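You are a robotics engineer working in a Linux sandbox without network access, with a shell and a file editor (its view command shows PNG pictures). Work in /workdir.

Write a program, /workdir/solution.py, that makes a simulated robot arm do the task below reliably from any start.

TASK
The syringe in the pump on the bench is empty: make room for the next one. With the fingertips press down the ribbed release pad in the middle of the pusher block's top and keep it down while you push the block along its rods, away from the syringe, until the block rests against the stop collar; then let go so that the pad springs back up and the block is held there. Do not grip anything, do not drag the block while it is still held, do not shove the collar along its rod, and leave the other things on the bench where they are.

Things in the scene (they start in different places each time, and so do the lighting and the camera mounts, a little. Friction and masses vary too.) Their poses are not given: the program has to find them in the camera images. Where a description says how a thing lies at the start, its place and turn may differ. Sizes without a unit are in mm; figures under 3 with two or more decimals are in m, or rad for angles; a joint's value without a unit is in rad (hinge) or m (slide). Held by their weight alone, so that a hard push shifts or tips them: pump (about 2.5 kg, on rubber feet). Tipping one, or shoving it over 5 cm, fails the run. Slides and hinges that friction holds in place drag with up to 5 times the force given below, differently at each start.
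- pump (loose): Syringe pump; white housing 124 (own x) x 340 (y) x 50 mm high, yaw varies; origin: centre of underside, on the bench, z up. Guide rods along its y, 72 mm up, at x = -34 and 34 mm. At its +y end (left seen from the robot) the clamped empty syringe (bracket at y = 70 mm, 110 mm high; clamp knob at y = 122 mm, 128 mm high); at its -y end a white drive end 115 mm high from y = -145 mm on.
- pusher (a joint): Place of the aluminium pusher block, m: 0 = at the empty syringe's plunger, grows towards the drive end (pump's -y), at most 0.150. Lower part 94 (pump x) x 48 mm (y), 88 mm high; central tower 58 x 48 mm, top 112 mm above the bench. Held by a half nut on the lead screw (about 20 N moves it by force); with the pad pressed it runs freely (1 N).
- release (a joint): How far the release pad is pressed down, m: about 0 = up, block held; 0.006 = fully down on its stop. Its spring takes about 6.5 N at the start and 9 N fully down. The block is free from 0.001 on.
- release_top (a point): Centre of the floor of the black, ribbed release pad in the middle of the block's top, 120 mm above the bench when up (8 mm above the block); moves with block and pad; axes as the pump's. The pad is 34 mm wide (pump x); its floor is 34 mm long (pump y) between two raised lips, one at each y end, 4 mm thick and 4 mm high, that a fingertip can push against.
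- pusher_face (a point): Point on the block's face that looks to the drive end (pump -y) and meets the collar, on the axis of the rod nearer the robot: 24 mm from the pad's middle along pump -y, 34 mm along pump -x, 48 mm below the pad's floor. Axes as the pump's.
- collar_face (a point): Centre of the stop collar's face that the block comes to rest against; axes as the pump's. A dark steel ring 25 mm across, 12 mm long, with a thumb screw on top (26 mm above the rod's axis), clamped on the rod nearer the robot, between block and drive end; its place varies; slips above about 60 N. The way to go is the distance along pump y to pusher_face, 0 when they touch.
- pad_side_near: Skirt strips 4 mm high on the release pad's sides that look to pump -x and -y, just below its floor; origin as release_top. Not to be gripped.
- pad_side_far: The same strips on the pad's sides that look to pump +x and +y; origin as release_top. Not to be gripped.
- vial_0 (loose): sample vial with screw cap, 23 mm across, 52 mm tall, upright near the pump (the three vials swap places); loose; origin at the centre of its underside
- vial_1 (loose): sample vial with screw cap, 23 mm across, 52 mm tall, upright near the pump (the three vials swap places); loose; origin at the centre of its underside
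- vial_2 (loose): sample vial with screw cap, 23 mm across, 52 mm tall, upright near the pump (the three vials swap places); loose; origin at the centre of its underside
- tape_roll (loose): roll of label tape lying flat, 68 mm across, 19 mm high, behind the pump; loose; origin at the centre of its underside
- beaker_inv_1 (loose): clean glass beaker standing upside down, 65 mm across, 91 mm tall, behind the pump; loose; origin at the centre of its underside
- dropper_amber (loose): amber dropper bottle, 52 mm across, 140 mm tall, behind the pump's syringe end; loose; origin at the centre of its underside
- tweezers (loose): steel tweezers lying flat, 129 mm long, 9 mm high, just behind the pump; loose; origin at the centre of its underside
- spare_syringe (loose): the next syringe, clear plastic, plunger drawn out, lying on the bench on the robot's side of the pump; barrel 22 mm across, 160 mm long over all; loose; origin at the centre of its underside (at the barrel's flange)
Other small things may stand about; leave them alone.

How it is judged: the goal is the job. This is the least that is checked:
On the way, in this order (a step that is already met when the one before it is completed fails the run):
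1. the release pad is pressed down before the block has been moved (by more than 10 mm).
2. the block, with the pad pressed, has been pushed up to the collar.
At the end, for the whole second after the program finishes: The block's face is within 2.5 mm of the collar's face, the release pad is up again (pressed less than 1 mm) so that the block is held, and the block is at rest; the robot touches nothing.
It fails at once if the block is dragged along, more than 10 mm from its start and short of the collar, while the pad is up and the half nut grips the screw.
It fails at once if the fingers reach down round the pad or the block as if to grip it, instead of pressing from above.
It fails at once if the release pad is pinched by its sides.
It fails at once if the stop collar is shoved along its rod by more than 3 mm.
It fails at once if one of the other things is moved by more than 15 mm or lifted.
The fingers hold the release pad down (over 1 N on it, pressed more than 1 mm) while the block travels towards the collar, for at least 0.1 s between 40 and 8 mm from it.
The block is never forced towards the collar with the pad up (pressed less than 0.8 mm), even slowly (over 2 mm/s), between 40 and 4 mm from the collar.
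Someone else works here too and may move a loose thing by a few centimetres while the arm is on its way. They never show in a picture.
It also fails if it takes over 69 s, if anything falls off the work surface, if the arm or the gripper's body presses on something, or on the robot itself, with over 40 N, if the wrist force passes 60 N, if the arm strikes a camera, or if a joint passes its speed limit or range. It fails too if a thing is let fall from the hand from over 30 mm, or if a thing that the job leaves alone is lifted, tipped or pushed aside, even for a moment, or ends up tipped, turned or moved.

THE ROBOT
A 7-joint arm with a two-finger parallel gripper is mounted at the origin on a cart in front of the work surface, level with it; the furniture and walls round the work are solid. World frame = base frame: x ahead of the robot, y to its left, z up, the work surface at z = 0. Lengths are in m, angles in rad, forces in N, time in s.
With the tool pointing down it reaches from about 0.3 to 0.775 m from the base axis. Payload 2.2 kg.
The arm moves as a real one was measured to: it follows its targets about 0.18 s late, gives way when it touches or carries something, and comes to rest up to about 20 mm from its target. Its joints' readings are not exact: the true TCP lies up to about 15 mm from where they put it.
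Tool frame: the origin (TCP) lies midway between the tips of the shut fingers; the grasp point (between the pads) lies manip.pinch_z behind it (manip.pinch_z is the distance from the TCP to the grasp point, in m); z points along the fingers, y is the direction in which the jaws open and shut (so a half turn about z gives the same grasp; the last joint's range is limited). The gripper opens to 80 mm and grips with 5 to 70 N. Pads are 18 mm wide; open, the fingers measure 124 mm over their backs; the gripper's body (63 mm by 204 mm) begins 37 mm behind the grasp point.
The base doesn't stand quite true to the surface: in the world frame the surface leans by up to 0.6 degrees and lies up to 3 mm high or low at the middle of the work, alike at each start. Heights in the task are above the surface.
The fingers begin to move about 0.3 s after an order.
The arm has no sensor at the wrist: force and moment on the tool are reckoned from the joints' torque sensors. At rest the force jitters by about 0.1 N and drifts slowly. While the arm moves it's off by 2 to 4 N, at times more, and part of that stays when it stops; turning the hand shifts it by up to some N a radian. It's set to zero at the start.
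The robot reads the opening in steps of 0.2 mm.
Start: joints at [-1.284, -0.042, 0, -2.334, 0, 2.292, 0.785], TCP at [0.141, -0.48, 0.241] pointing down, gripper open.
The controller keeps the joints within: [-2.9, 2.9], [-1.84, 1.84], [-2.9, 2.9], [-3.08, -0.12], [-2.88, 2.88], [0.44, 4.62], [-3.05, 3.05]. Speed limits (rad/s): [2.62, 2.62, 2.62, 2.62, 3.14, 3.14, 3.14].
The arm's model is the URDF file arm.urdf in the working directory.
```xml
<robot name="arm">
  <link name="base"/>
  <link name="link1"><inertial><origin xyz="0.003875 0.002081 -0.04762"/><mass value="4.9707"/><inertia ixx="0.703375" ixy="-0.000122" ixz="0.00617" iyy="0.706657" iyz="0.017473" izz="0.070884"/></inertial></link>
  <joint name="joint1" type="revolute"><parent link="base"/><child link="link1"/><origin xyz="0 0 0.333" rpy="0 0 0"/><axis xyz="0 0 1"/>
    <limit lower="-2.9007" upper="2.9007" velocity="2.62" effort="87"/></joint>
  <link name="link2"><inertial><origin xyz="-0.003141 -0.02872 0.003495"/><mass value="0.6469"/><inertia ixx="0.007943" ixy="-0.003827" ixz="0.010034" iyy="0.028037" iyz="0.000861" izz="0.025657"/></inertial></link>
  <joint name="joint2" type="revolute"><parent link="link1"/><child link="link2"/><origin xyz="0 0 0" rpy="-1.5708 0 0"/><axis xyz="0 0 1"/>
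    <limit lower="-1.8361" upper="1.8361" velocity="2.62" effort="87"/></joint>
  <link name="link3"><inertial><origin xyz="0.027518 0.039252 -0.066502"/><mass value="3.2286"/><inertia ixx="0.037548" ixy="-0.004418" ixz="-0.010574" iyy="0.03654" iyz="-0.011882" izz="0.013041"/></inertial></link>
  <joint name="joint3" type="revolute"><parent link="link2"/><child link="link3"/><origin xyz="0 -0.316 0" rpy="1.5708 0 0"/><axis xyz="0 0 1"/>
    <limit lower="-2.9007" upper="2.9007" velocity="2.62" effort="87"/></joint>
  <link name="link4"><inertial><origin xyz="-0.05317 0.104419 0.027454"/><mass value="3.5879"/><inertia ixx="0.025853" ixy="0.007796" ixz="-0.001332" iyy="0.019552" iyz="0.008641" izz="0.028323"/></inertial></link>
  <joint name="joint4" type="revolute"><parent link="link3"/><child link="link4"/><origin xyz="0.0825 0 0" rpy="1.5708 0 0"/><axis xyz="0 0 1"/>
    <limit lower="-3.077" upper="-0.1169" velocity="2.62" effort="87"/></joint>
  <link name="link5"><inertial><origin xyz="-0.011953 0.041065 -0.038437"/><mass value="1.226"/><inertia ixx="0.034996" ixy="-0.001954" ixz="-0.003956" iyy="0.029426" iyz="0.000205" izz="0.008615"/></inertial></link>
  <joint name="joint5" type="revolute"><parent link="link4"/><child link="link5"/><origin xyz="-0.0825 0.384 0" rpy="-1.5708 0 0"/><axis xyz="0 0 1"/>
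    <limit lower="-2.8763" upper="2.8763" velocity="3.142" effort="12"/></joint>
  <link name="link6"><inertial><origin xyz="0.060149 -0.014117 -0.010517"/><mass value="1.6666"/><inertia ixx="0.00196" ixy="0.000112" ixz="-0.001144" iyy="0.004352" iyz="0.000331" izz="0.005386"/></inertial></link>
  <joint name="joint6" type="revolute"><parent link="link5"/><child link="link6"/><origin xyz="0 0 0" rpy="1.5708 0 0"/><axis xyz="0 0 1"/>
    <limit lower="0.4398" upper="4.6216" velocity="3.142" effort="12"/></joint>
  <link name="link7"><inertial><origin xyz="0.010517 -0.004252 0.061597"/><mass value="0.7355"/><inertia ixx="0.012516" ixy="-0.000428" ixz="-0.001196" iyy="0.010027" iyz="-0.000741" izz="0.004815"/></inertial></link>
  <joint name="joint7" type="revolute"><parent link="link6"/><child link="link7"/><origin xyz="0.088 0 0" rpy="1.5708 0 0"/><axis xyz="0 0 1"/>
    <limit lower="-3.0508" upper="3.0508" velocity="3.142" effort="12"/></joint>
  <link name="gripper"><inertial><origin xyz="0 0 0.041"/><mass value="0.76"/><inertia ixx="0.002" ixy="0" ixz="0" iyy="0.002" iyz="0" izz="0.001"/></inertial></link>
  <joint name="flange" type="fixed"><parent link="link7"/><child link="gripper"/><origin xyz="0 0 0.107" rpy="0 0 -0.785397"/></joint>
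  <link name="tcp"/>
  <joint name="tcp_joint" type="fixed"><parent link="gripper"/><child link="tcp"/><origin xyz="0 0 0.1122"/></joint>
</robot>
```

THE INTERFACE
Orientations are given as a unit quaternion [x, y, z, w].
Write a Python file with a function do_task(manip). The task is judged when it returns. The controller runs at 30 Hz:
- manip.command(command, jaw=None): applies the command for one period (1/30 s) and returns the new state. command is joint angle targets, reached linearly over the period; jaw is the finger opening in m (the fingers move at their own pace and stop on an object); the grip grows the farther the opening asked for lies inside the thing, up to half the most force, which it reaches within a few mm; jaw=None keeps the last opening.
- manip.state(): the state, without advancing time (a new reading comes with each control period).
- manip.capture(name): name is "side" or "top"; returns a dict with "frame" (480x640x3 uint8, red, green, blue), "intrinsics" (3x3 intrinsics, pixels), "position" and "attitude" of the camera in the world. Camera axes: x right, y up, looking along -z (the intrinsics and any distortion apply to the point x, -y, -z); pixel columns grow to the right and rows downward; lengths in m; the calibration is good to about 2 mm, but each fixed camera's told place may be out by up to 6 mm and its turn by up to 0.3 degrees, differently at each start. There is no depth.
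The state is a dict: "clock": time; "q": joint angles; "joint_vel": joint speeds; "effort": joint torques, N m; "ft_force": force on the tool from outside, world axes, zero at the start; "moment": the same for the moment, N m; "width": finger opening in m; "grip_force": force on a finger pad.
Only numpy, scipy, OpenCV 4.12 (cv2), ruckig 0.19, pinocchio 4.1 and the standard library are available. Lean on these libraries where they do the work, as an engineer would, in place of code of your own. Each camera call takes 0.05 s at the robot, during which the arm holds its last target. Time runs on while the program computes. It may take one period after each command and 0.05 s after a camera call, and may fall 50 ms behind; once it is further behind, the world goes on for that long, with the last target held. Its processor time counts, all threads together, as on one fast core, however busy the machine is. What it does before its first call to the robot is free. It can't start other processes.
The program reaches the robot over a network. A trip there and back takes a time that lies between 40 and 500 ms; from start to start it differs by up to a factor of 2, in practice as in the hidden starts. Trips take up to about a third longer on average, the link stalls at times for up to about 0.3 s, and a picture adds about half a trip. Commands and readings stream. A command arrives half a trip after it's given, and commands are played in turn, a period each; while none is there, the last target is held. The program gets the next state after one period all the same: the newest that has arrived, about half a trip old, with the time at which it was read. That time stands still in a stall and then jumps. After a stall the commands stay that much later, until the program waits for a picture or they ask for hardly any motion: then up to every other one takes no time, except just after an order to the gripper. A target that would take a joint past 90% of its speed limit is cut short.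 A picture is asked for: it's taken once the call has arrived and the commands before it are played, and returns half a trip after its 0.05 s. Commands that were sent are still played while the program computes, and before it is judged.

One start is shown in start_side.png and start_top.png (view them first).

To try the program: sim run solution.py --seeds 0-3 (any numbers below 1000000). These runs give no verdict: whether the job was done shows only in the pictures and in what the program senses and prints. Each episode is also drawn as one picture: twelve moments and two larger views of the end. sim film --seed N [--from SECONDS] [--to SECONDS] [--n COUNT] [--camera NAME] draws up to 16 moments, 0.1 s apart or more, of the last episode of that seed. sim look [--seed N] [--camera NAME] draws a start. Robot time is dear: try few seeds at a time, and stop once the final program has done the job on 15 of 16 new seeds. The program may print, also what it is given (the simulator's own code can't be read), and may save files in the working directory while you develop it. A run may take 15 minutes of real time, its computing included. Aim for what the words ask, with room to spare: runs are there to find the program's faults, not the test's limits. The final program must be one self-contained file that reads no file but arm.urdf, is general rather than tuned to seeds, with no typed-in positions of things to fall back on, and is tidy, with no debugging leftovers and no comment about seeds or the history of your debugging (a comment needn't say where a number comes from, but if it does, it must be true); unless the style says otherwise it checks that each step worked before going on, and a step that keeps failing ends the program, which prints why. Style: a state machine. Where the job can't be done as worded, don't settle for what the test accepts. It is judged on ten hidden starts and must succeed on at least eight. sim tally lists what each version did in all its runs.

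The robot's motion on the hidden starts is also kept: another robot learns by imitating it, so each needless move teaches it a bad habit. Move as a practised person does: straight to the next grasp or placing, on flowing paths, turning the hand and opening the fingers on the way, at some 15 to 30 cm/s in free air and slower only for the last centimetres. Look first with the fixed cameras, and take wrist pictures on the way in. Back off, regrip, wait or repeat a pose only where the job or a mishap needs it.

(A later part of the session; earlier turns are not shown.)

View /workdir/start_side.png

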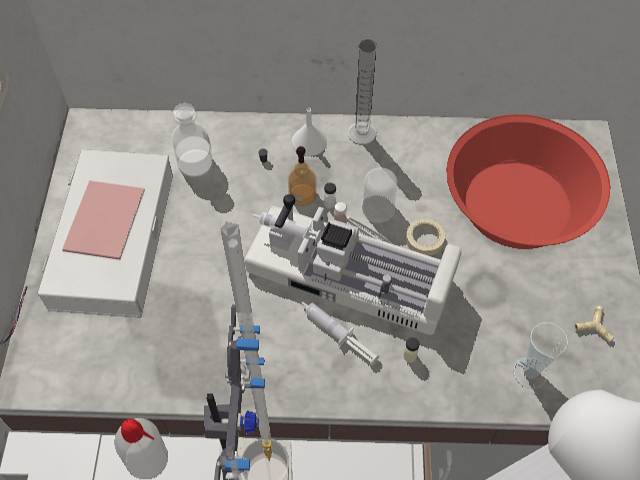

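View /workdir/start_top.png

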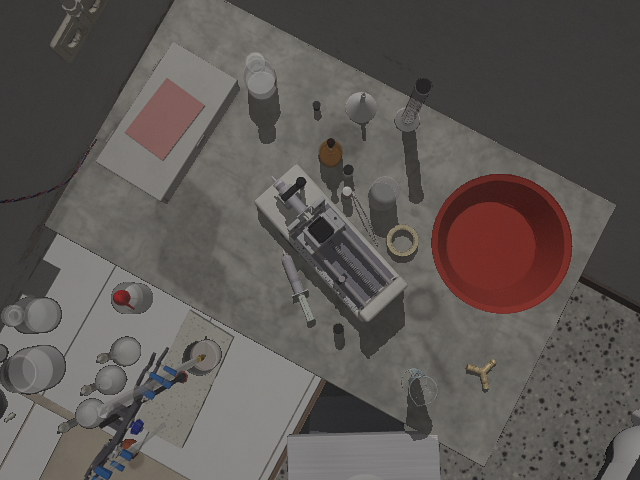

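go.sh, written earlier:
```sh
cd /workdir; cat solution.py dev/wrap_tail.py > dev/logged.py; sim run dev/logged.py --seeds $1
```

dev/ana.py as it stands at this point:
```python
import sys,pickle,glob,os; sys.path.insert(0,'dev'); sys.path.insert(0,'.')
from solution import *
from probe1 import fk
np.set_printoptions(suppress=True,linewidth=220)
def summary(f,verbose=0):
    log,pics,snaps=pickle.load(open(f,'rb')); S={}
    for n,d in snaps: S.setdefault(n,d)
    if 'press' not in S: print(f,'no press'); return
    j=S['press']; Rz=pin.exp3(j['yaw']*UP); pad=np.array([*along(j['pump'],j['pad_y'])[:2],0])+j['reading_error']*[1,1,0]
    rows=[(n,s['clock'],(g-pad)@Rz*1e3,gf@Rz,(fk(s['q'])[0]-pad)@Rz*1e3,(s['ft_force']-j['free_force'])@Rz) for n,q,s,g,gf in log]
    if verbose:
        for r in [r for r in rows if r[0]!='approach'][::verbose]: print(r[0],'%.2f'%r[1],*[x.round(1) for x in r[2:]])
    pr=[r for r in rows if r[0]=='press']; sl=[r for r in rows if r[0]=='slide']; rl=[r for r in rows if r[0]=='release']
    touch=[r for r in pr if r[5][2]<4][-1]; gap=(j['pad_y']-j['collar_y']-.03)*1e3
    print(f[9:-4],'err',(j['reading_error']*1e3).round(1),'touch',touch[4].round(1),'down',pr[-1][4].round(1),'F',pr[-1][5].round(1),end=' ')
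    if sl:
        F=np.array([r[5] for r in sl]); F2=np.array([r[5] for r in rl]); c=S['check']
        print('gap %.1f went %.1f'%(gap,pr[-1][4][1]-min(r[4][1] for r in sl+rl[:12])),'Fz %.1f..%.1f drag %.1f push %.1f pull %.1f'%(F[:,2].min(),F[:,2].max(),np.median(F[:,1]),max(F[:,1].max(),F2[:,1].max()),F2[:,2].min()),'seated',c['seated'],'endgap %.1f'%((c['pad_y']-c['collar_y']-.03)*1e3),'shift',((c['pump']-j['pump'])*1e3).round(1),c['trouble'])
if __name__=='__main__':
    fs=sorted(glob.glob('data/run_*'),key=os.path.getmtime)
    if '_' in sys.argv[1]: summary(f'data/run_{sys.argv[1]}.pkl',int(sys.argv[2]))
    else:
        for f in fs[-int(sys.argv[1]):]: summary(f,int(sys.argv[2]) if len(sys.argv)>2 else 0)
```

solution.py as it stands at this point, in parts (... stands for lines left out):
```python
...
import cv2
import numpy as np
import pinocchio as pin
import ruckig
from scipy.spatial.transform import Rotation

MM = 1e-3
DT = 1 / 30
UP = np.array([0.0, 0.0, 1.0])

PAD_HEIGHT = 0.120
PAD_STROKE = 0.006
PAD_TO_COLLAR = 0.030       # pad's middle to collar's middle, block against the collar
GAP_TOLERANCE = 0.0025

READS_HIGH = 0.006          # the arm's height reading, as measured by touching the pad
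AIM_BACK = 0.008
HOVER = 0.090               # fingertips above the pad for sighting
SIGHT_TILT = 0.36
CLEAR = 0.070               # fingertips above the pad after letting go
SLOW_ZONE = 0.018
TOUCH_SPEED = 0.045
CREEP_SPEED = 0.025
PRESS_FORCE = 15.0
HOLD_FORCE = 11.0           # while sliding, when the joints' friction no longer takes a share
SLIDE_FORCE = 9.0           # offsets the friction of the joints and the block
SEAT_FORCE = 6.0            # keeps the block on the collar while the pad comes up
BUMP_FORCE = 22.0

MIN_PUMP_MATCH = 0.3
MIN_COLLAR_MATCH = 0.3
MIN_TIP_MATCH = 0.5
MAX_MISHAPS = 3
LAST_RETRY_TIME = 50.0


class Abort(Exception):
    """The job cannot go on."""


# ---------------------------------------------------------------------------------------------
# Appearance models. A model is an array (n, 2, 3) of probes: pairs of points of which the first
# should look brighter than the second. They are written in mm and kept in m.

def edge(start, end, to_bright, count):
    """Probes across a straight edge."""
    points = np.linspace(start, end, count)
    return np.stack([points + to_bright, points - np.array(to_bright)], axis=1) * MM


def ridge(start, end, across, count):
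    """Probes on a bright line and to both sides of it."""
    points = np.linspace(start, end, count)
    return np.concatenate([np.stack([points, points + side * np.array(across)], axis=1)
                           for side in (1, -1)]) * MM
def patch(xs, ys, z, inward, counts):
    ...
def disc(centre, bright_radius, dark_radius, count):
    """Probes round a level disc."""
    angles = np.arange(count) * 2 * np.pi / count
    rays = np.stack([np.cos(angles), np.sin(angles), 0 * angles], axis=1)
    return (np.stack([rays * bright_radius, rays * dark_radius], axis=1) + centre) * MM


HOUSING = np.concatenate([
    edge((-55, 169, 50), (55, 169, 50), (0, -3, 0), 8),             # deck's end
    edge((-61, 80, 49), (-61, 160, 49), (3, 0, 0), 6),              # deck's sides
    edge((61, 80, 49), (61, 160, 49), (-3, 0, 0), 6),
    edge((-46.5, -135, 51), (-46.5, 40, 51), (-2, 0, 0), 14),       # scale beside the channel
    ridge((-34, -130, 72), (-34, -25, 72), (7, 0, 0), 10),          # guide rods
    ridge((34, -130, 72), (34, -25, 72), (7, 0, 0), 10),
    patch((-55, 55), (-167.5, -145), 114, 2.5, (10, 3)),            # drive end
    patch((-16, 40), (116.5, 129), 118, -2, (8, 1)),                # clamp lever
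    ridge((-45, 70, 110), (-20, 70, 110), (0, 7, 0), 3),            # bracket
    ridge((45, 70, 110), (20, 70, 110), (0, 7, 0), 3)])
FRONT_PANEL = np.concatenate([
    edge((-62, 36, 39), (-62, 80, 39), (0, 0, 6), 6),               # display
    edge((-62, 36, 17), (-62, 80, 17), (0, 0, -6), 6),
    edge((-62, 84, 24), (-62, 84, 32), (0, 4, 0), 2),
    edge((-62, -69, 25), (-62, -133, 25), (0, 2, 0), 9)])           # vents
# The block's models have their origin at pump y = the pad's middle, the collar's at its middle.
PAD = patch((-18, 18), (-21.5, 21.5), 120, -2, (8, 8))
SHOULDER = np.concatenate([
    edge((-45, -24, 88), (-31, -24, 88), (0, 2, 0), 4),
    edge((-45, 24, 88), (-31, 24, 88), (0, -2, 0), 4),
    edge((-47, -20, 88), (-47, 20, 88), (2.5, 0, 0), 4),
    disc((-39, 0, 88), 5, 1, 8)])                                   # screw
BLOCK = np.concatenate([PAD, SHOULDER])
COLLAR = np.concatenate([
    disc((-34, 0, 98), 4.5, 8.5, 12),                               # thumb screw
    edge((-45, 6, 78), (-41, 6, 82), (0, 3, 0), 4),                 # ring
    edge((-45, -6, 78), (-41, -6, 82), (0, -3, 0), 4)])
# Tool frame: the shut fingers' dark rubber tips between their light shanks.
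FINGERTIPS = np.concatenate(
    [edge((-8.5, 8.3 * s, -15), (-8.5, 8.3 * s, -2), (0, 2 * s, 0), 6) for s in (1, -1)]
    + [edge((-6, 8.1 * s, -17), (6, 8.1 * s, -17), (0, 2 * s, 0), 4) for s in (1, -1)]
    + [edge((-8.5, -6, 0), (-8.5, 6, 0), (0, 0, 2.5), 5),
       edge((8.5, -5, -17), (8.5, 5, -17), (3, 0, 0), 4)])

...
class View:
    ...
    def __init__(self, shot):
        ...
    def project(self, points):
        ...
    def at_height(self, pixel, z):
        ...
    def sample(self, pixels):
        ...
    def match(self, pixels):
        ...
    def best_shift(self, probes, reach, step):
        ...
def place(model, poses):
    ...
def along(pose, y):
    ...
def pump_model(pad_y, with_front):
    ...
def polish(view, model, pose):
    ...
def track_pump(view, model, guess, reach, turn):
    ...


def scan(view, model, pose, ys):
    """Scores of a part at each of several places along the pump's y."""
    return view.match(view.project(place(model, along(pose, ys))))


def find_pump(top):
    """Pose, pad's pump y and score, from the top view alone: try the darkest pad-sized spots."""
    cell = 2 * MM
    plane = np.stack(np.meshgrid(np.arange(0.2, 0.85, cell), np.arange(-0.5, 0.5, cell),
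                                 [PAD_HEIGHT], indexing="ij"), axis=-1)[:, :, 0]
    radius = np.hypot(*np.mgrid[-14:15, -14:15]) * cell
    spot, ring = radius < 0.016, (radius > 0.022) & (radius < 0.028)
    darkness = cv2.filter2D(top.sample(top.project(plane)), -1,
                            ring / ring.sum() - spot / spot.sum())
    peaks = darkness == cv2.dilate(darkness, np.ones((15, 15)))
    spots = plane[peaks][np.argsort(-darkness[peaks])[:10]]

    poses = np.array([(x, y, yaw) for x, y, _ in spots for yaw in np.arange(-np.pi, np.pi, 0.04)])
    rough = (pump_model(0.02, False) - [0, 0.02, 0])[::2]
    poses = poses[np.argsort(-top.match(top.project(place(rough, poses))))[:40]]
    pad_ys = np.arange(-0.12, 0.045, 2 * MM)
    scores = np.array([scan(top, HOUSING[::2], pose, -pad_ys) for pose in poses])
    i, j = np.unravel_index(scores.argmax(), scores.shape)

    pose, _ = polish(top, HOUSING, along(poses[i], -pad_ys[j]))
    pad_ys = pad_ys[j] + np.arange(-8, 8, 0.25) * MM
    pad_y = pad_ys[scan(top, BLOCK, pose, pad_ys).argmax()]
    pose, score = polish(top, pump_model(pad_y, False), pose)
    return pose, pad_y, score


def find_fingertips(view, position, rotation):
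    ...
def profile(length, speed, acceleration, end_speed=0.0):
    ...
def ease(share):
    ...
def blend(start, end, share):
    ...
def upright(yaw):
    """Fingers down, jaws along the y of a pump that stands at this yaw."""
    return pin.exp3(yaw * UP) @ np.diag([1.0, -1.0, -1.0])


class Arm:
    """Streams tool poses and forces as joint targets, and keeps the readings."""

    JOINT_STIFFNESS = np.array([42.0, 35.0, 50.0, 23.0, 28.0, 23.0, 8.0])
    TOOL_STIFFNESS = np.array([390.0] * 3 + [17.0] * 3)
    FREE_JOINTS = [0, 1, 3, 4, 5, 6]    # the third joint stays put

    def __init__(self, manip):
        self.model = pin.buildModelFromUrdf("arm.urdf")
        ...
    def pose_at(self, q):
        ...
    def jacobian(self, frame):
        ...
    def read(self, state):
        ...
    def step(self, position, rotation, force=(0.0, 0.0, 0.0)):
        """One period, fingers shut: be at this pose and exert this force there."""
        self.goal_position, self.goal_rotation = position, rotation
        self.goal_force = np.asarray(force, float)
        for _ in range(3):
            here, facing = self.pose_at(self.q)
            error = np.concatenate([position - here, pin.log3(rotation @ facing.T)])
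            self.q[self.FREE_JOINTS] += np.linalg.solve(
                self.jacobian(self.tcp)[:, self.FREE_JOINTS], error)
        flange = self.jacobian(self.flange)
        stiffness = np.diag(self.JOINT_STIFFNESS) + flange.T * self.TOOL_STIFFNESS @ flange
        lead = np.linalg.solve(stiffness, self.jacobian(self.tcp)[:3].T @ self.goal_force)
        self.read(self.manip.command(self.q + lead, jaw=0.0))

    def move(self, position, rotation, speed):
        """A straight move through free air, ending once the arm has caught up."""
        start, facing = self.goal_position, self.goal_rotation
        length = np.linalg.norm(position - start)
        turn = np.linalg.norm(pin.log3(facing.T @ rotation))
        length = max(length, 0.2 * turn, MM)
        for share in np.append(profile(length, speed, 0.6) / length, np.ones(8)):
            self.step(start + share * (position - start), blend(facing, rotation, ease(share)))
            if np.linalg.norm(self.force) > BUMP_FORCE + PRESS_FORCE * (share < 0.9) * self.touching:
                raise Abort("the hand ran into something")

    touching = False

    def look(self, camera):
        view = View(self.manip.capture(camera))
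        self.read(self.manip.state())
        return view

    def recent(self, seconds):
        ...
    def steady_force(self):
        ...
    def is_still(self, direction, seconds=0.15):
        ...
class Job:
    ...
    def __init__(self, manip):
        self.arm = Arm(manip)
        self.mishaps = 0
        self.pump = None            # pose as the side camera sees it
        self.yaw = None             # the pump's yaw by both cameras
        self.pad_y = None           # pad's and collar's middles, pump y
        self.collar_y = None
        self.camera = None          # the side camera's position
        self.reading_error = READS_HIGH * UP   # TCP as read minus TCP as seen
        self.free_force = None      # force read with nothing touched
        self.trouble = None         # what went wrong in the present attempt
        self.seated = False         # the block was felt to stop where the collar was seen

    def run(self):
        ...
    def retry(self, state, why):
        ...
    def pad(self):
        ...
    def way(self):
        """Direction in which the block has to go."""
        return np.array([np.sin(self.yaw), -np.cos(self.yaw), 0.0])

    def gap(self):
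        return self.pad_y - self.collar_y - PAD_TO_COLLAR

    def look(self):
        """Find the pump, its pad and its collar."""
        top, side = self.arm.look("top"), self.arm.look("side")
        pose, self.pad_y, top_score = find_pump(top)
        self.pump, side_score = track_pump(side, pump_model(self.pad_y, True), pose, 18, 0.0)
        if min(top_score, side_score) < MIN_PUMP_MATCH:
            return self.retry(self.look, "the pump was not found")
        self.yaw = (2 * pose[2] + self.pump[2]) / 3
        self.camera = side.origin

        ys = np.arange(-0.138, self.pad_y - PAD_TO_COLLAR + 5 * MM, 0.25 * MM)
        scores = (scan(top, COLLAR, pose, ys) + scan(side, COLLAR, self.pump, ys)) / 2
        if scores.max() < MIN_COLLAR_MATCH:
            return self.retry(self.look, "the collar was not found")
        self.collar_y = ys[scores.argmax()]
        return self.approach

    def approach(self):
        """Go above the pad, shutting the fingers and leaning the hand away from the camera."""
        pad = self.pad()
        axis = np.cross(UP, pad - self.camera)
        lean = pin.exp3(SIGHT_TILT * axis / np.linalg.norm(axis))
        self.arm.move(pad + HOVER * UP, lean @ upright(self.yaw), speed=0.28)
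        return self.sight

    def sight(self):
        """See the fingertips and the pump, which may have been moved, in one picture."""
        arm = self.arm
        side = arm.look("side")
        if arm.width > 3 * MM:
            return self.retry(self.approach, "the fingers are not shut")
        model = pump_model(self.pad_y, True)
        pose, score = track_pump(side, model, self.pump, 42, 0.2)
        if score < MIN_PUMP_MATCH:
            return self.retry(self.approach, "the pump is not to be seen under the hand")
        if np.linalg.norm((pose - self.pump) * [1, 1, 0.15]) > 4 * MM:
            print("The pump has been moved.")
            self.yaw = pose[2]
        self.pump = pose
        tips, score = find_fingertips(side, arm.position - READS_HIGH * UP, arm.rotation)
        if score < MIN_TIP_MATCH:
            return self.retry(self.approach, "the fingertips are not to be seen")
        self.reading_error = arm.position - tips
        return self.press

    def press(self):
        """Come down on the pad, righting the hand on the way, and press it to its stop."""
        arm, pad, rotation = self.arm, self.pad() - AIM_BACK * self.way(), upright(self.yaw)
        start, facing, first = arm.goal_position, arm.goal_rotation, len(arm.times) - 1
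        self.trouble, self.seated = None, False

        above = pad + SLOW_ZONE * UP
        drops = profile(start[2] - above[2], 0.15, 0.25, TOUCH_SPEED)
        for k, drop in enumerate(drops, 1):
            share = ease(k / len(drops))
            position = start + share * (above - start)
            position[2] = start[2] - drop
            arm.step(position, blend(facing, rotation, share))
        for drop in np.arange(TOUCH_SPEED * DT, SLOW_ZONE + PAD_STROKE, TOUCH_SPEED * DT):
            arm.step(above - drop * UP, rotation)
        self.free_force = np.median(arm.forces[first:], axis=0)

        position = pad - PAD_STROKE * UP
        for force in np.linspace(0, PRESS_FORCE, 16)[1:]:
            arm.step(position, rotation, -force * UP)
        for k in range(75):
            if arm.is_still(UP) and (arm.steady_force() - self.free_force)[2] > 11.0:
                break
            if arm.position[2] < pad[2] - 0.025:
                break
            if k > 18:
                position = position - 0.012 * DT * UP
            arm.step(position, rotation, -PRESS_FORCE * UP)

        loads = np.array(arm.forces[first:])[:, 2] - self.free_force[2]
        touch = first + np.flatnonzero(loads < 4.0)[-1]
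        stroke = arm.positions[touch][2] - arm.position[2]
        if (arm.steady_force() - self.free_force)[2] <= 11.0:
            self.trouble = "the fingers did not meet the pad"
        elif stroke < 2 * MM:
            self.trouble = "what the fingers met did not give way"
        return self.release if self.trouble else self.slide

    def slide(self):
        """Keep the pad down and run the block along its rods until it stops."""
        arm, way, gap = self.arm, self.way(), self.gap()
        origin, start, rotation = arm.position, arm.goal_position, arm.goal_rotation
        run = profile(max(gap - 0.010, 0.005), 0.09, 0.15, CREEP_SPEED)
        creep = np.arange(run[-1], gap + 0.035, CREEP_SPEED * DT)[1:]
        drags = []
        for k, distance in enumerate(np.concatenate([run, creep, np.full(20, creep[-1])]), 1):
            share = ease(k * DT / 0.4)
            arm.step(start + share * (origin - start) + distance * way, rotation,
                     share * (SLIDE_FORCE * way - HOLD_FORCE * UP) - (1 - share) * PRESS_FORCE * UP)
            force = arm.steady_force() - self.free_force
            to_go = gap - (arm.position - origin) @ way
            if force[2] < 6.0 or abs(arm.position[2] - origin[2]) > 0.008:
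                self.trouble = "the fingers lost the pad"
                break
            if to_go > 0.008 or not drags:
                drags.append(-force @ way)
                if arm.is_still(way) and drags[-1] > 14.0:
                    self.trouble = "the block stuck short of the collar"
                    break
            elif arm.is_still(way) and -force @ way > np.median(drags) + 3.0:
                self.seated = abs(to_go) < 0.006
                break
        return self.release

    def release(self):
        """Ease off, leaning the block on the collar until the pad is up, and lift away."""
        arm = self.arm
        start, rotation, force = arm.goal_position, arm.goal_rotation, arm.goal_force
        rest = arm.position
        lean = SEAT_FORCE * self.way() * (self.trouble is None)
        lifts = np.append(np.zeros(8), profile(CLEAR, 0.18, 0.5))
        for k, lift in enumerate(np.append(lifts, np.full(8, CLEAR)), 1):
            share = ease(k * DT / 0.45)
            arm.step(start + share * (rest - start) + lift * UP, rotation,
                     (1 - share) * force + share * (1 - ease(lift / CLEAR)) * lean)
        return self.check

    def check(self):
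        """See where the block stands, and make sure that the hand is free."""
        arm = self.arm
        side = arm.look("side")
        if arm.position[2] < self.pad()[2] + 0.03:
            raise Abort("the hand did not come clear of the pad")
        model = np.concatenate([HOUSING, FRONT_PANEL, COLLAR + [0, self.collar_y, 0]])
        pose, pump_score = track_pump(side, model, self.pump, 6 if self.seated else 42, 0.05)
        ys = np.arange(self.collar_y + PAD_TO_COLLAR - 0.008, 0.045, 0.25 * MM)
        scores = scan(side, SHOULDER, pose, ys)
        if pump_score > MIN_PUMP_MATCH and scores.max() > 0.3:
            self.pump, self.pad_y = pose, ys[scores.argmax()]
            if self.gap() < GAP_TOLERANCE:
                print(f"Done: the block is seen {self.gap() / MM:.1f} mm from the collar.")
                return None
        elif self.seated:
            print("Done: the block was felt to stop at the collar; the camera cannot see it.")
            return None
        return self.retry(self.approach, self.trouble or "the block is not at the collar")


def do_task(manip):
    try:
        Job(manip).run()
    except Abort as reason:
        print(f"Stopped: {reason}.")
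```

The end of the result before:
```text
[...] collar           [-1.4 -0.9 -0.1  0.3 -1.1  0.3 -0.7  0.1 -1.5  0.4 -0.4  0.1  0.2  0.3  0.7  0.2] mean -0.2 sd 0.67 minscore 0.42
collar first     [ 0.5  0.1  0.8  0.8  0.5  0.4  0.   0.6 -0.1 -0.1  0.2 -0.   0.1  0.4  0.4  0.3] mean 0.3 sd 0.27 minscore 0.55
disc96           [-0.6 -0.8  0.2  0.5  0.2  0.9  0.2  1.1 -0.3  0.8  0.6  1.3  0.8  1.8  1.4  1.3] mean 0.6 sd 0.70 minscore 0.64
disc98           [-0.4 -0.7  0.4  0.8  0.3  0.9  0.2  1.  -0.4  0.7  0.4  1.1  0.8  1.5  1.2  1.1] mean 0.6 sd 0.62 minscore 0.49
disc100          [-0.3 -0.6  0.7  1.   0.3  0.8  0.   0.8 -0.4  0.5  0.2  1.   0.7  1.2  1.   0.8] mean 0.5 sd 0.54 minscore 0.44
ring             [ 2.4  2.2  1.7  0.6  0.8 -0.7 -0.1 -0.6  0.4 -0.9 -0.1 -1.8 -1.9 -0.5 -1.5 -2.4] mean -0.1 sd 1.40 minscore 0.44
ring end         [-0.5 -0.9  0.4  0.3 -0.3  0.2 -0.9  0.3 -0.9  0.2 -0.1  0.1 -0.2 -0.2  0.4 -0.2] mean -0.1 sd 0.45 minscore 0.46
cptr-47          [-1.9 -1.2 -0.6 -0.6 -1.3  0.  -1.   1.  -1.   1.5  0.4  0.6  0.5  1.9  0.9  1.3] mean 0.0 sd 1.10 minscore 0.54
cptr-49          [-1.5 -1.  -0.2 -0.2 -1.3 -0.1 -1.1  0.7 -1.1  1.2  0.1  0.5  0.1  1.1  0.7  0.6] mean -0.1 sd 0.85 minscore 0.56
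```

```bash
cd /workdir; python - <<'E'
s=open('solution.py').read()
def rep(a,b):
    global s
    assert s.count(a)==1,a
    s=s.replace(a,b)
def between(a,b,new):
    global s
    i=s.index(a); j=s.index(b,i); s=s[:i]+new+s[j:]
between("PAD_HEIGHT = 0.120","class Abort",'''PAD_HEIGHT = 0.120
PAD_STROKE = 0.006
PAD_TO_COLLAR = 0.030       # pad's middle to collar's middle, block against the collar
COLLAR_MARK = 0.0055        # collar's middle to its pointer on the scale
PAD_RANGE = (-0.120, 0.042)  # pump y of the pad's middle
GAP_TOLERANCE = 0.002

READS_HIGH = 0.006          # error of the arm's height reading, measured by touching the pad
AIM_BACK = 0.004            # towards the syringe, to land between the pad's lips
ELBOW_SWING = 0.85          # third joint: keeps the forearm off the burette stand on the left
HOVER = 0.090               # fingertips above the pad for sighting
HOVER_REACH = 0.69          # farthest from the base that the hand is tilted
SIGHT_TILT = 0.36
CLEAR = 0.070               # lift after letting go
SLOW_ZONE = 0.018           # above the pad

TRAVEL_SPEED = 0.28
TOUCH_SPEED = 0.045
SLIDE_SPEED = 0.09
CREEP_SPEED = 0.025

PRESS_FORCE = 15.0
HOLD_FORCE = 11.0           # while sliding, when the joints' friction no longer takes a share
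SLIDE_FORCE = 9.0           # offsets the friction of the joints and the block
SEAT_FORCE = 6.0            # keeps the block on the collar while the pad comes up
TOUCH_LOAD = 4.0            # force read: the fingers have met something
DOWN_LOAD = 11.0            # more than the pad's spring takes
LOST_LOAD = 6.0             # too little to hold the pad down
FREE_DRAG = 5.0             # the most that the free block drags
STUCK_DRAG = 14.0
BUMP_FORCE = 22.0

MIN_MATCH = 0.3
MIN_TIP_MATCH = 0.5
MAX_MISHAPS = 3
LAST_RETRY_TIME = 52.0


''')
rep('''# Tool frame: the shut''','''POINTER = ridge((-49, 0, 55), (-49, 0, 63), (0, 3, 0), 4)[:, ::-1]  # dark, on block and collar
# Tool frame: the shut''')
rep('''def find_pump(top):''','''def locate(view, model, pose, low, high):
    """Pump y of a part between two bounds, and its score."""
    ys = np.arange(low, high, 0.25 * MM)
    scores = scan(view, model, pose, ys)
    return ys[scores.argmax()], scores.max()


def find_pump(top):''')
rep("pad_ys = np.arange(-0.12, 0.045, 2 * MM)","pad_ys = np.arange(*PAD_RANGE, 2 * MM)")
rep('''    pad_ys = pad_ys[j] + np.arange(-8, 8, 0.25) * MM
    pad_y = pad_ys[scan(top, BLOCK, pose, pad_ys).argmax()]
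''','''    pad_y, _ = locate(top, BLOCK, pose, pad_ys[j] - 8 * MM, pad_ys[j] + 8 * MM)
''')
rep('''    JOINT_STIFFNESS =''','''    # The servo acts as springs on the joints and on the flange together.
    JOINT_STIFFNESS =''')
rep("TOOL_STIFFNESS = np","FLANGE_STIFFNESS = np"); rep("self.TOOL_STIFFNESS","self.FLANGE_STIFFNESS")
rep("# the third joint stays put","# the third joint is set on its own")
between("    def move(self","    def look(self, camera)",'''    def move(self, position, rotation):
        """A straight move through free air, ending once the arm has caught up."""
        start, facing, swing = self.goal_position, self.goal_rotation, self.q[2]
        turn = np.linalg.norm(pin.log3(facing.T @ rotation))
        length = max(np.linalg.norm(position - start), 0.2 * turn, MM)

        def step_to(share):
            self.q[2] = swing + ease(share) * (ELBOW_SWING - swing)
            self.step(start + share * (position - start), blend(facing, rotation, ease(share)))

        shares = np.append(profile(length, TRAVEL_SPEED, 0.6) / length, np.ones(SETTLE_STEPS))
        for k, share in enumerate(shares):
            step_to(share)
            if np.linalg.norm(self.force) > BUMP_FORCE:
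                for share_back in shares[k::-1][:30]:
                    step_to(share_back)
                raise Abort("the arm ran into something")

''')
rep("DT = 1 / 30\n","DT = 1 / 30\nSETTLE_STEPS = 8            # periods that the arm takes to catch up with its target\n")
rep("side_score) < MIN_PUMP_MATCH","side_score) < MIN_MATCH"); rep("MIN_COLLAR_MATCH","MIN_MATCH")
between("    def approach(self)","def do_task",'''    def approach(self):
        """Go above the pad, shutting the fingers and leaning the hand away from the camera."""
        hover = self.pad() + HOVER * UP + self.sidestep * self.way()
        hover[:2] *= min(1.0, HOVER_REACH / np.hypot(*hover[:2]))
        axis = np.cross(UP, hover - self.camera)
        lean = pin.exp3(SIGHT_TILT * axis / np.linalg.norm(axis))
        self.arm.move(hover, lean @ upright(self.yaw))
        return self.sight

    def sight(self):
        """See the fingertips and the pump, which may have been moved, in one picture."""
        arm = self.arm
        side = arm.look("side")
        if arm.width > 3 * MM:
            return self.retry(self.approach, "the fingers are not shut")
        pose, pump_score = track_pump(side, pump_model(self.pad_y, True), self.pump, 42, 0.2)
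        pad_y, pad_score = locate(side, BLOCK, pose, *PAD_RANGE)
        tips, tip_score = find_fingertips(side, arm.position - READS_HIGH * UP, arm.rotation)
        if min(pump_score, pad_score) < MIN_MATCH or tip_score < MIN_TIP_MATCH:
            self.sidestep += 0.025
            return self.retry(self.approach, "the camera does not show both pad and fingertips")
        if np.linalg.norm((pose - self.pump) * [1, 1, 0.15]) > 4 * MM:
            print("The pump has been moved.")
            self.yaw += pose[2] - self.pump[2]
        self.pump, self.pad_y, self.reading_error = pose, pad_y, arm.position - tips
        return self.press

    def press(self):
        """Come down on the pad, righting the hand on the way, and press it to its stop."""
        arm, rotation = self.arm, upright(self.yaw)
        start, facing, first = arm.goal_position, arm.goal_rotation, len(arm.times) - 1
        spot = self.pad() - AIM_BACK * self.way()
        self.trouble, self.seated = None, False

        above = spot + SLOW_ZONE * UP
        drops = profile(start[2] - above[2], 0.15, 0.25, TOUCH_SPEED)
        for k, drop in enumerate(drops, 1):
            share = ease(k / (0.75 * len(drops)))
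            position = start + share * (above - start)
            position[2] = start[2] - drop
            arm.step(position, blend(facing, rotation, share))
        for drop in np.arange(TOUCH_SPEED * DT, SLOW_ZONE + PAD_STROKE, TOUCH_SPEED * DT):
            arm.step(above - drop * UP, rotation)
        self.free_force = np.median(arm.forces[first:], axis=0)

        position = spot - PAD_STROKE * UP
        for k in range(1, 90):
            arm.step(position, rotation, -min(k * DT / 0.5, 1.0) * PRESS_FORCE * UP)
            loads = np.array(arm.forces[first:])[:, 2] - self.free_force[2]
            touch = arm.positions[first + np.flatnonzero(loads < TOUCH_LOAD)[-1]]
            firm = self.load()[2] > DOWN_LOAD
            if firm and arm.is_still(UP) and touch[2] - arm.position[2] > PAD_STROKE / 3:
                return self.slide
            if arm.position[2] < spot[2] - 0.022 or (firm and k * DT > 1.8):
                break
            if k * DT > 1.1 and not firm:
                position = position - 0.012 * DT * UP
        self.trouble = "the fingers did not feel the pad go down"
        return self.release

    def slide(self):
        """Keep the pad down and run the block along its rods until it stops."""
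        arm, way, gap = self.arm, self.way(), self.gap()
        origin, start, rotation = arm.position, arm.goal_position, arm.goal_rotation
        run = profile(max(gap - 0.010, 0.005), SLIDE_SPEED, 0.15, CREEP_SPEED)
        creep = np.arange(run[-1], max(gap, 0.0) + 0.035, CREEP_SPEED * DT)[1:]
        drags = [FREE_DRAG]
        for k, distance in enumerate(np.concatenate([run, creep, np.full(20, creep[-1])]), 1):
            share = ease(k * DT / 0.4)
            force = share * (SLIDE_FORCE * way - HOLD_FORCE * UP) - (1 - share) * PRESS_FORCE * UP
            arm.step(start + share * (origin - start) + distance * way, rotation, force)

            drag, to_go = -self.load() @ way, gap - (arm.position - origin) @ way
            if self.load()[2] < LOST_LOAD or abs(arm.position[2] - origin[2]) > 0.008:
                self.trouble = "the fingers lost the pad"
                break
            if not arm.is_still(way):
                drags.append(drag)
            elif to_go < 0.008 and drag > np.median(drags) + 3.0:
                self.seated = abs(to_go) < 0.006
                break
            elif drag > STUCK_DRAG:
                self.trouble = "the block stuck short of the collar"
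                break
        return self.release

    def release(self):
        """Ease off, leaning the block on the collar until the pad is up, and lift away."""
        arm = self.arm
        start, rotation, force = arm.goal_position, arm.goal_rotation, arm.goal_force
        rest = arm.position
        lean = (0.0 if self.trouble else SEAT_FORCE) * self.way()
        lifts = np.concatenate([np.zeros(8), profile(CLEAR, 0.18, 0.5),
                                np.full(SETTLE_STEPS, CLEAR)])
        for k, lift in enumerate(lifts, 1):
            share = ease(k * DT / 0.45)
            arm.step(start + share * (rest - start) + lift * UP, rotation,
                     (1 - share) * force + share * (1 - ease(lift / CLEAR)) * lean)
        return self.check

    def check(self):
        """Make sure that the hand is clear, and read the gap off the pump's two pointers."""
        side = self.arm.look("side")
        if self.arm.position[2] < self.pad()[2] + 0.02:
            raise Abort("the hand did not come clear of the pad")
        model = np.concatenate([HOUSING, FRONT_PANEL, COLLAR + [0, self.collar_y, 0]])
        pose, pump_score = track_pump(side, model, self.pump, 6 if self.seated else 42, 0.05)
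        pad_y, block_score = locate(side, SHOULDER, pose, *PAD_RANGE)
        (block_mark, score_a), (collar_mark, score_b) = (
            locate(side, POINTER, pose, y - 4 * MM, y + 4 * MM)
            for y in (pad_y, self.collar_y + COLLAR_MARK))

        if min(pump_score, block_score, score_a, score_b) > MIN_MATCH:
            self.pump, self.pad_y = pose, pad_y
            gap = block_mark - collar_mark + COLLAR_MARK - PAD_TO_COLLAR
            if gap < GAP_TOLERANCE:
                print(f"Done: the block is seen {gap / MM:.1f} mm from the collar.")
                return None
        elif self.seated:
            print("Done: the block was felt to stop at the collar; the camera cannot confirm it.")
            return None
        return self.retry(self.approach, self.trouble or "the block is not at the collar")


''')
rep('''    def look(self):
        """Find''','''    def load(self):
        """Force of the pump on the fingers."""
        return self.arm.steady_force() - self.free_force

    def look(self):
        """Find''')
rep('''        self.reading_error = READS_HIGH * UP   # TCP as read minus TCP as seen
''','''        self.sidestep = 0.0         # shift of the sighting pose, should the view be poor
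        self.reading_error = READS_HIGH * UP    # TCP as read minus TCP as seen
''')
open('solution.py','w').write(s)
E
python - <<'E'
s=open('/workdir/dev/ana.py').read()
s=s.replace("print(f[9:-4],'err'","print(f[9:-4],'r %.2f'%np.hypot(*pad[:2]),'err'")
open('/workdir/dev/ana.py','w').write(s)
E
mkdir -p data/old; mv data/run_* data/old/
for s in 126 125 169 132; do sh dev/go.sh $s | grep -v -e '^1 run' -e printed & done; wait; python dev/ana.py 4; python dev/ends.py 4
```

View /tmp/ends.png

```text
seed 125: ran (14.18 s, 0.23 s of it while the program computed)
  peaks (forces smoothed over 0.04 s; joint_speed as a share of its limit): {'wrist_N': 20.78, 'joint_speed': 0.37}
    look 0.85; approach 4.78; sight 5.29; press 7.97; slide 10.70; release 12.23; Done: the block is seen 0.5 mm from the collar.
    check 12.73; 
    id 0.628_-0.903
seed 125 drawn, picture: /workdir/pics/film_28_125.png
seed 169: ran (13.21 s, 0.23 s of it while the program computed)
  peaks (forces smoothed over 0.04 s; joint_speed as a share of its limit): {'wrist_N': 24.19, 'joint_speed': 0.28}
    look 0.81; approach 4.44; sight 4.93; press 7.69; slide 9.76; release 11.28; Done: the block is seen 0.5 mm from the collar.
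    check 11.77; 
    id 0.533_-0.475
seed 169 drawn, picture: /workdir/pics/film_30_169.png
seed 126: ran (13.12 s, 0.23 s of it while the program computed)
  peaks (forces smoothed over 0.04 s; joint_speed as a share of its limit): {'wrist_N': 23.7, 'joint_speed': 0.29}
    look 0.62; approach 4.40; sight 4.77; press 7.67; slide 9.81; release 11.34; Done: the block was felt to stop at the collar; the camera cannot confirm it.
    check 11.72; 
    id 0.482_-0.263
seed 126 drawn, picture: /workdir/pics/film_29_126.png
seed 132: ran (13.01 s, 0.21 s of it while the program computed)
  peaks (forces smoothed over 0.04 s; joint_speed as a share of its limit): {'wrist_N': 22.92, 'joint_speed': 0.28}
    look 0.72; approach 4.32; sight 4.74; press 7.42; slide 9.62; release 11.16; Done: the block is seen 0.8 mm from the collar.
    check 11.59; 
    id 0.565_-0.338
seed 132 drawn, picture: /workdir/pics/film_31_132.png
0.533_-0.475 r 0.56 err [ 3.4 -5.7  6. ] touch [ -4.8   0.8 124.9] down [ -4.8   0.6 118. ] F [-2.5 -0.9 17. ] gap 74.8 went 75.6 Fz 16.7..22.8 drag 1.9 push 9.8 pull -2.3 seated True endgap 0.3 shift [-0.5  0.4  2. ] None
0.628_-0.903 r 0.67 err [ 6.  -5.6  6. ] touch [ -1.4   1.2 124.2] down [ -1.4   1.  117.4] F [-0.4 -1.7 15.7] gap 113.5 went 113.6 Fz 14.5..20.4 drag 3.6 push 13.9 pull -3.3 seated True endgap 1.0 shift [ 0.  -0.2 -1.5] None
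0.565_-0.338 r 0.58 err [ 10.1 -10.2   6. ] touch [ -4.8   2.1 126.2] down [ -5.    1.8 118. ] F [-1.7 -1.8 17.7] gap 79.0 went 81.5 Fz 17.4..21.3 drag 2.5 push 9.7 pull -1.8 seated True endgap 0.3 shift [-1.6 -1.   3.5] None
0.482_-0.263 r 0.53 err [ 3.3 -2.4  6. ] touch [ -5.2   0.6 125. ] down [ -5.4   0.3 117.7] F [-2.  -0.8 18.5] gap 71.0 went 71.7 Fz 18.0..23.2 drag 4.1 push 11.4 pull -1.4 seated True endgap 71.0 shift [0. 0. 0.] None
```

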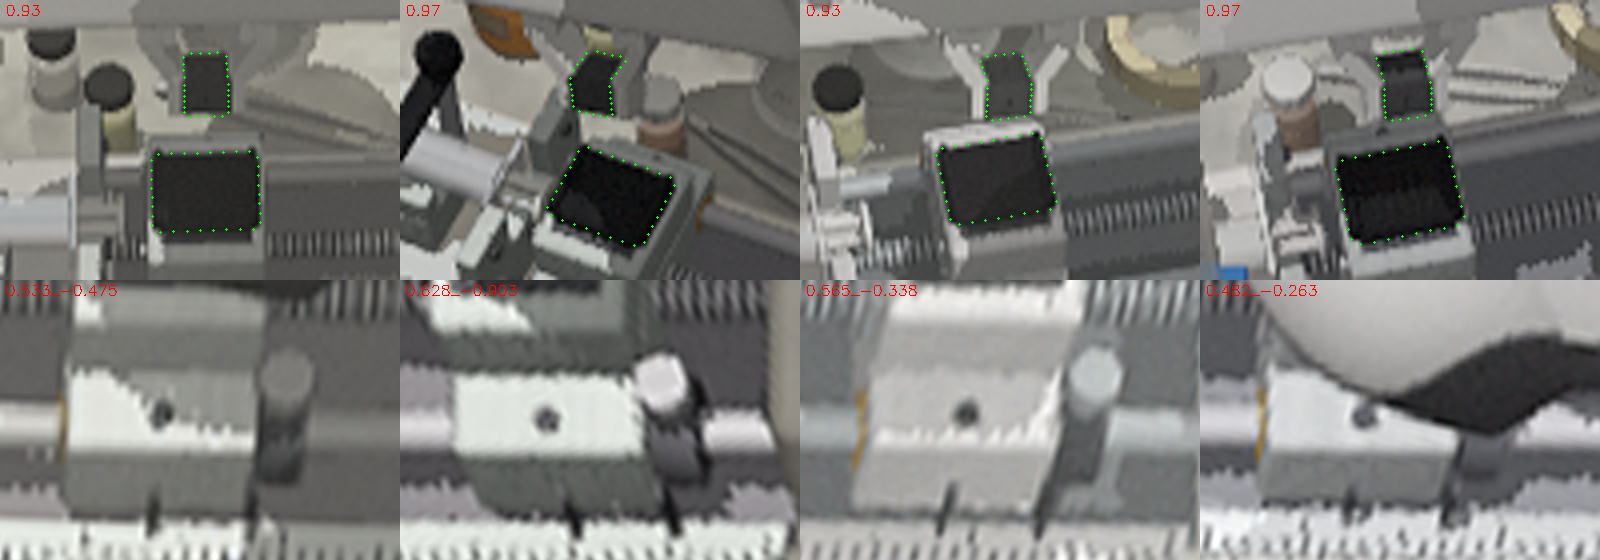

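View /workdir/pics/film_29_126.png

```bash
cd /workdir; python dev/ana.py 0.482_-0.263 4 | head -24; python - <<'E'
import sys,pickle,glob; sys.path.insert(0,'.')
from solution import *
for f in glob.glob('data/run_*')+glob.glob('data/old/*'):
    log,pics,snaps=pickle.load(open(f,'rb')); j=snaps[-2][1]; side=View(pics[-1][2])
    model = np.concatenate([HOUSING, FRONT_PANEL, COLLAR + [0, j['collar_y'], 0]])
    pose, ps = track_pump(side, model, j['pump'], 6, 0.05)
    out=[]
    for m in (SHOULDER,np.concatenate([SHOULDER,POINTER,POINTER])):
        pad_y, bs = locate(side, m, pose, *PAD_RANGE); out+=[(pad_y-j['collar_y']-.03)*1e3,bs]
    r=[locate(side, POINTER, pose, y - 4 * MM, y + 4 * MM) for y in (pad_y, j['collar_y'] + COLLAR_MARK)]
    print(f[-16:],round(ps,2),np.round(out,2),np.round([r[0][1],r[1][1]],2),'gap %.1f'%((r[0][0]-r[1][0]-.0245)*1e3))
E
```

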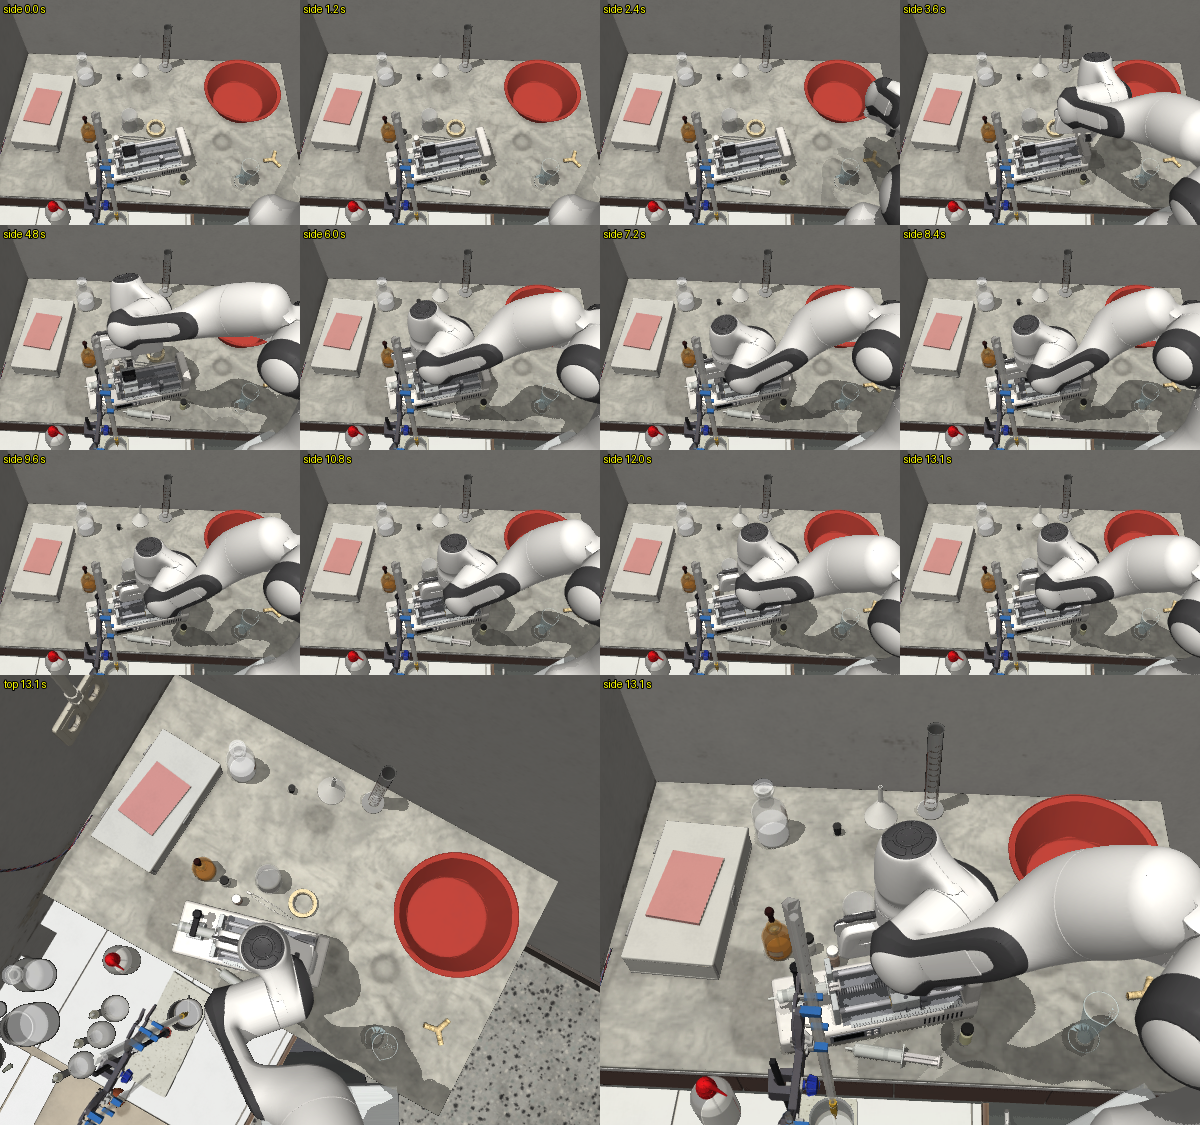

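```text
press 4.91 [ -3.5   1.1 216. ] [0. 0. 0.] [ -7.9  -2.5 210.5] [0.1 0.2 0.1]
press 5.04 [ -3.2   1.3 215.1] [0. 0. 0.] [ -7.9  -2.5 210.5] [0.2 0.3 0.1]
press 5.17 [ -2.5   1.9 210.9] [0. 0. 0.] [ -7.9  -2.5 210.5] [-0.   0.1  0.1]
press 5.31 [ -1.7   2.6 202.5] [0. 0. 0.] [ -7.6  -2.9 210.4] [-0.  -0.6 -0.4]
press 5.44 [ -0.9   3.2 190.1] [0. 0. 0.] [ -4.4  -1.9 209.9] [ 1.4 -1.4  0.3]
press 5.58 [ -0.3   3.8 175.8] [0. 0. 0.] [  1.1   2.2 205.3] [ 1.  -0.  -0.4]
press 5.71 [ -0.    4.  162.3] [0. 0. 0.] [  3.2   5.1 195.6] [-0.6 -0.2  0. ]
press 5.84 [  0.    4.  152.2] [0. 0. 0.] [  2.7   6.2 183.1] [-0.  -0.6  0.7]
press 5.97 [  0.    4.  145.5] [0. 0. 0.] [  0.7   4.6 170.3] [ 0.7  1.2 -0.7]
press 6.03 [  0.    4.  139.5] [0. 0. 0.] [ -0.4   3.3 166.2] [-0.5  0.7 -0.4]
press 6.03 [  0.    4.  133.5] [0. 0. 0.] [ -0.4   3.3 166.2] [-0.5  0.7 -0.4]
press 6.38 [  0.    4.  127.5] [0. 0. 0.] [ -5.    2.1 147.9] [-0.5 -0.4 -0.6]
press 6.51 [  0.    4.  121.5] [0. 0. 0.] [ -5.1   2.1 146.2] [-0.1 -0.1 -0.2]
press 6.64 [  0.   4. 120.] [ 0.  0. -4.] [ -4.5   1.7 144.4] [-0.3  0.3  1. ]
press 6.78 [  0.   4. 120.] [ 0.  0. -8.] [ -4.5   1.6 139.9] [-0.7 -0.5  0. ]
press 6.91 [  0.   4. 120.] [  0.   0. -12.] [ -4.7   1.3 133.6] [-0.   0.2 -0.6]
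press 7.04 [  0.   4. 120.] [  0.   0. -15.] [ -5.1   0.8 126.7] [-1.6  0.  -0.8]
press 7.17 [  0.   4. 120.] [  0.   0. -15.] [ -5.3   0.5 121.5] [-1.1 -0.5  6.3]
press 7.31 [  0.   4. 120.] [  0.   0. -15.] [ -5.4   0.5 120.2] [ 0.6 -0.4  7.6]
press 7.44 [  0.   4. 120.] [  0.   0. -15.] [ -5.5   0.4 118.9] [1.7 0.6 8.5]
press 7.58 [  0.   4. 120.] [  0.   0. -15.] [ -5.4   0.3 117.7] [-2.  -0.8 18.4]
slide 7.71 [ -0.1   3.9 120. ] [  0.   -0.2 -14.9] [ -5.4   0.3 117.7] [-2.  -0.7 18.6]
slide 7.84 [ -2.    2.1 119.1] [  0.   -3.4 -13.5] [ -5.4   0.3 117.7] [-2.1 -0.7 18.6]
slide 7.97 [ -4.5  -2.3 118.1] [  0.   -7.6 -11.6] [ -5.4   0.3 117.7] [-2.2 -0.7 18.5]
0.533_-0.475.pkl 0.49 [0.25 0.84 0.   0.84] [0.84 0.87] gap 0.5
0.482_-0.263.pkl 0.43 [-4.75  0.73 -5.    0.72] [0.71 0.22] gap -8.5
0.565_-0.338.pkl 0.51 [0.25 0.79 0.25 0.77] [0.74 0.76] gap 0.8
0.628_-0.903.pkl 0.59 [1.   0.77 1.25 0.84] [0.93 0.95] gap 0.5
0.579_-0.575.pkl 0.43 [ 0.    0.65 -0.5   0.61] [0.58 0.59] gap 0.5
0.543_-0.975.pkl 0.53 [1.5  0.72 0.75 0.8 ] [0.91 0.91] gap 0.3
0.534_-0.864.pkl 0.48 [-0.75  0.72 -0.5   0.67] [0.61 0.57] gap 0.8
0.532_-0.414.pkl 0.44 [0.   0.69 0.   0.69] [0.69 0.76] gap 0.3
0.589_-0.905.pkl 0.6 [1.75 0.82 1.5  0.88] [0.95 0.97] gap 0.3
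0.481_-0.286.pkl 0.41 [-1.25  0.65 -1.    0.72] [0.81 0.86] gap 0.3
0.512_-0.746.pkl 0.52 [0.25 0.79 0.75 0.85] [0.93 0.91] gap 0.8
0.579_-1.020.pkl 0.53 [1.5  0.7  1.   0.63] [0.56 0.56] gap 0.5
0.535_-0.984.pkl 0.56 [0.75 0.79 0.25 0.81] [0.85 0.9 ] gap 0.3
0.663_-1.006.pkl 0.61 [0.75 0.74 1.25 0.82] [0.94 0.96] gap 0.3
0.522_-0.356.pkl 0.52 [-0.25  0.66 -0.25  0.74] [0.84 0.93] gap 1.0
0.556_-1.038.pkl 0.41 [1.25 0.77 1.   0.82] [0.9  0.94] gap 0.5
0.533_-0.820.pkl 0.57 [-0.5   0.84 -0.5   0.87] [0.9  0.93] gap 0.3
0.574_-0.923.pkl 0.49 [1.   0.58 0.5  0.57] [0.59 0.61] gap 0.3
0.605_-0.838.pkl 0.42 [1.5  0.61 1.5  0.7 ] [0.8 0.8] gap 0.8
0.624_-0.416.pkl 0.45 [-0.25  0.66  0.    0.7 ] [0.76 0.77] gap 0.3
```

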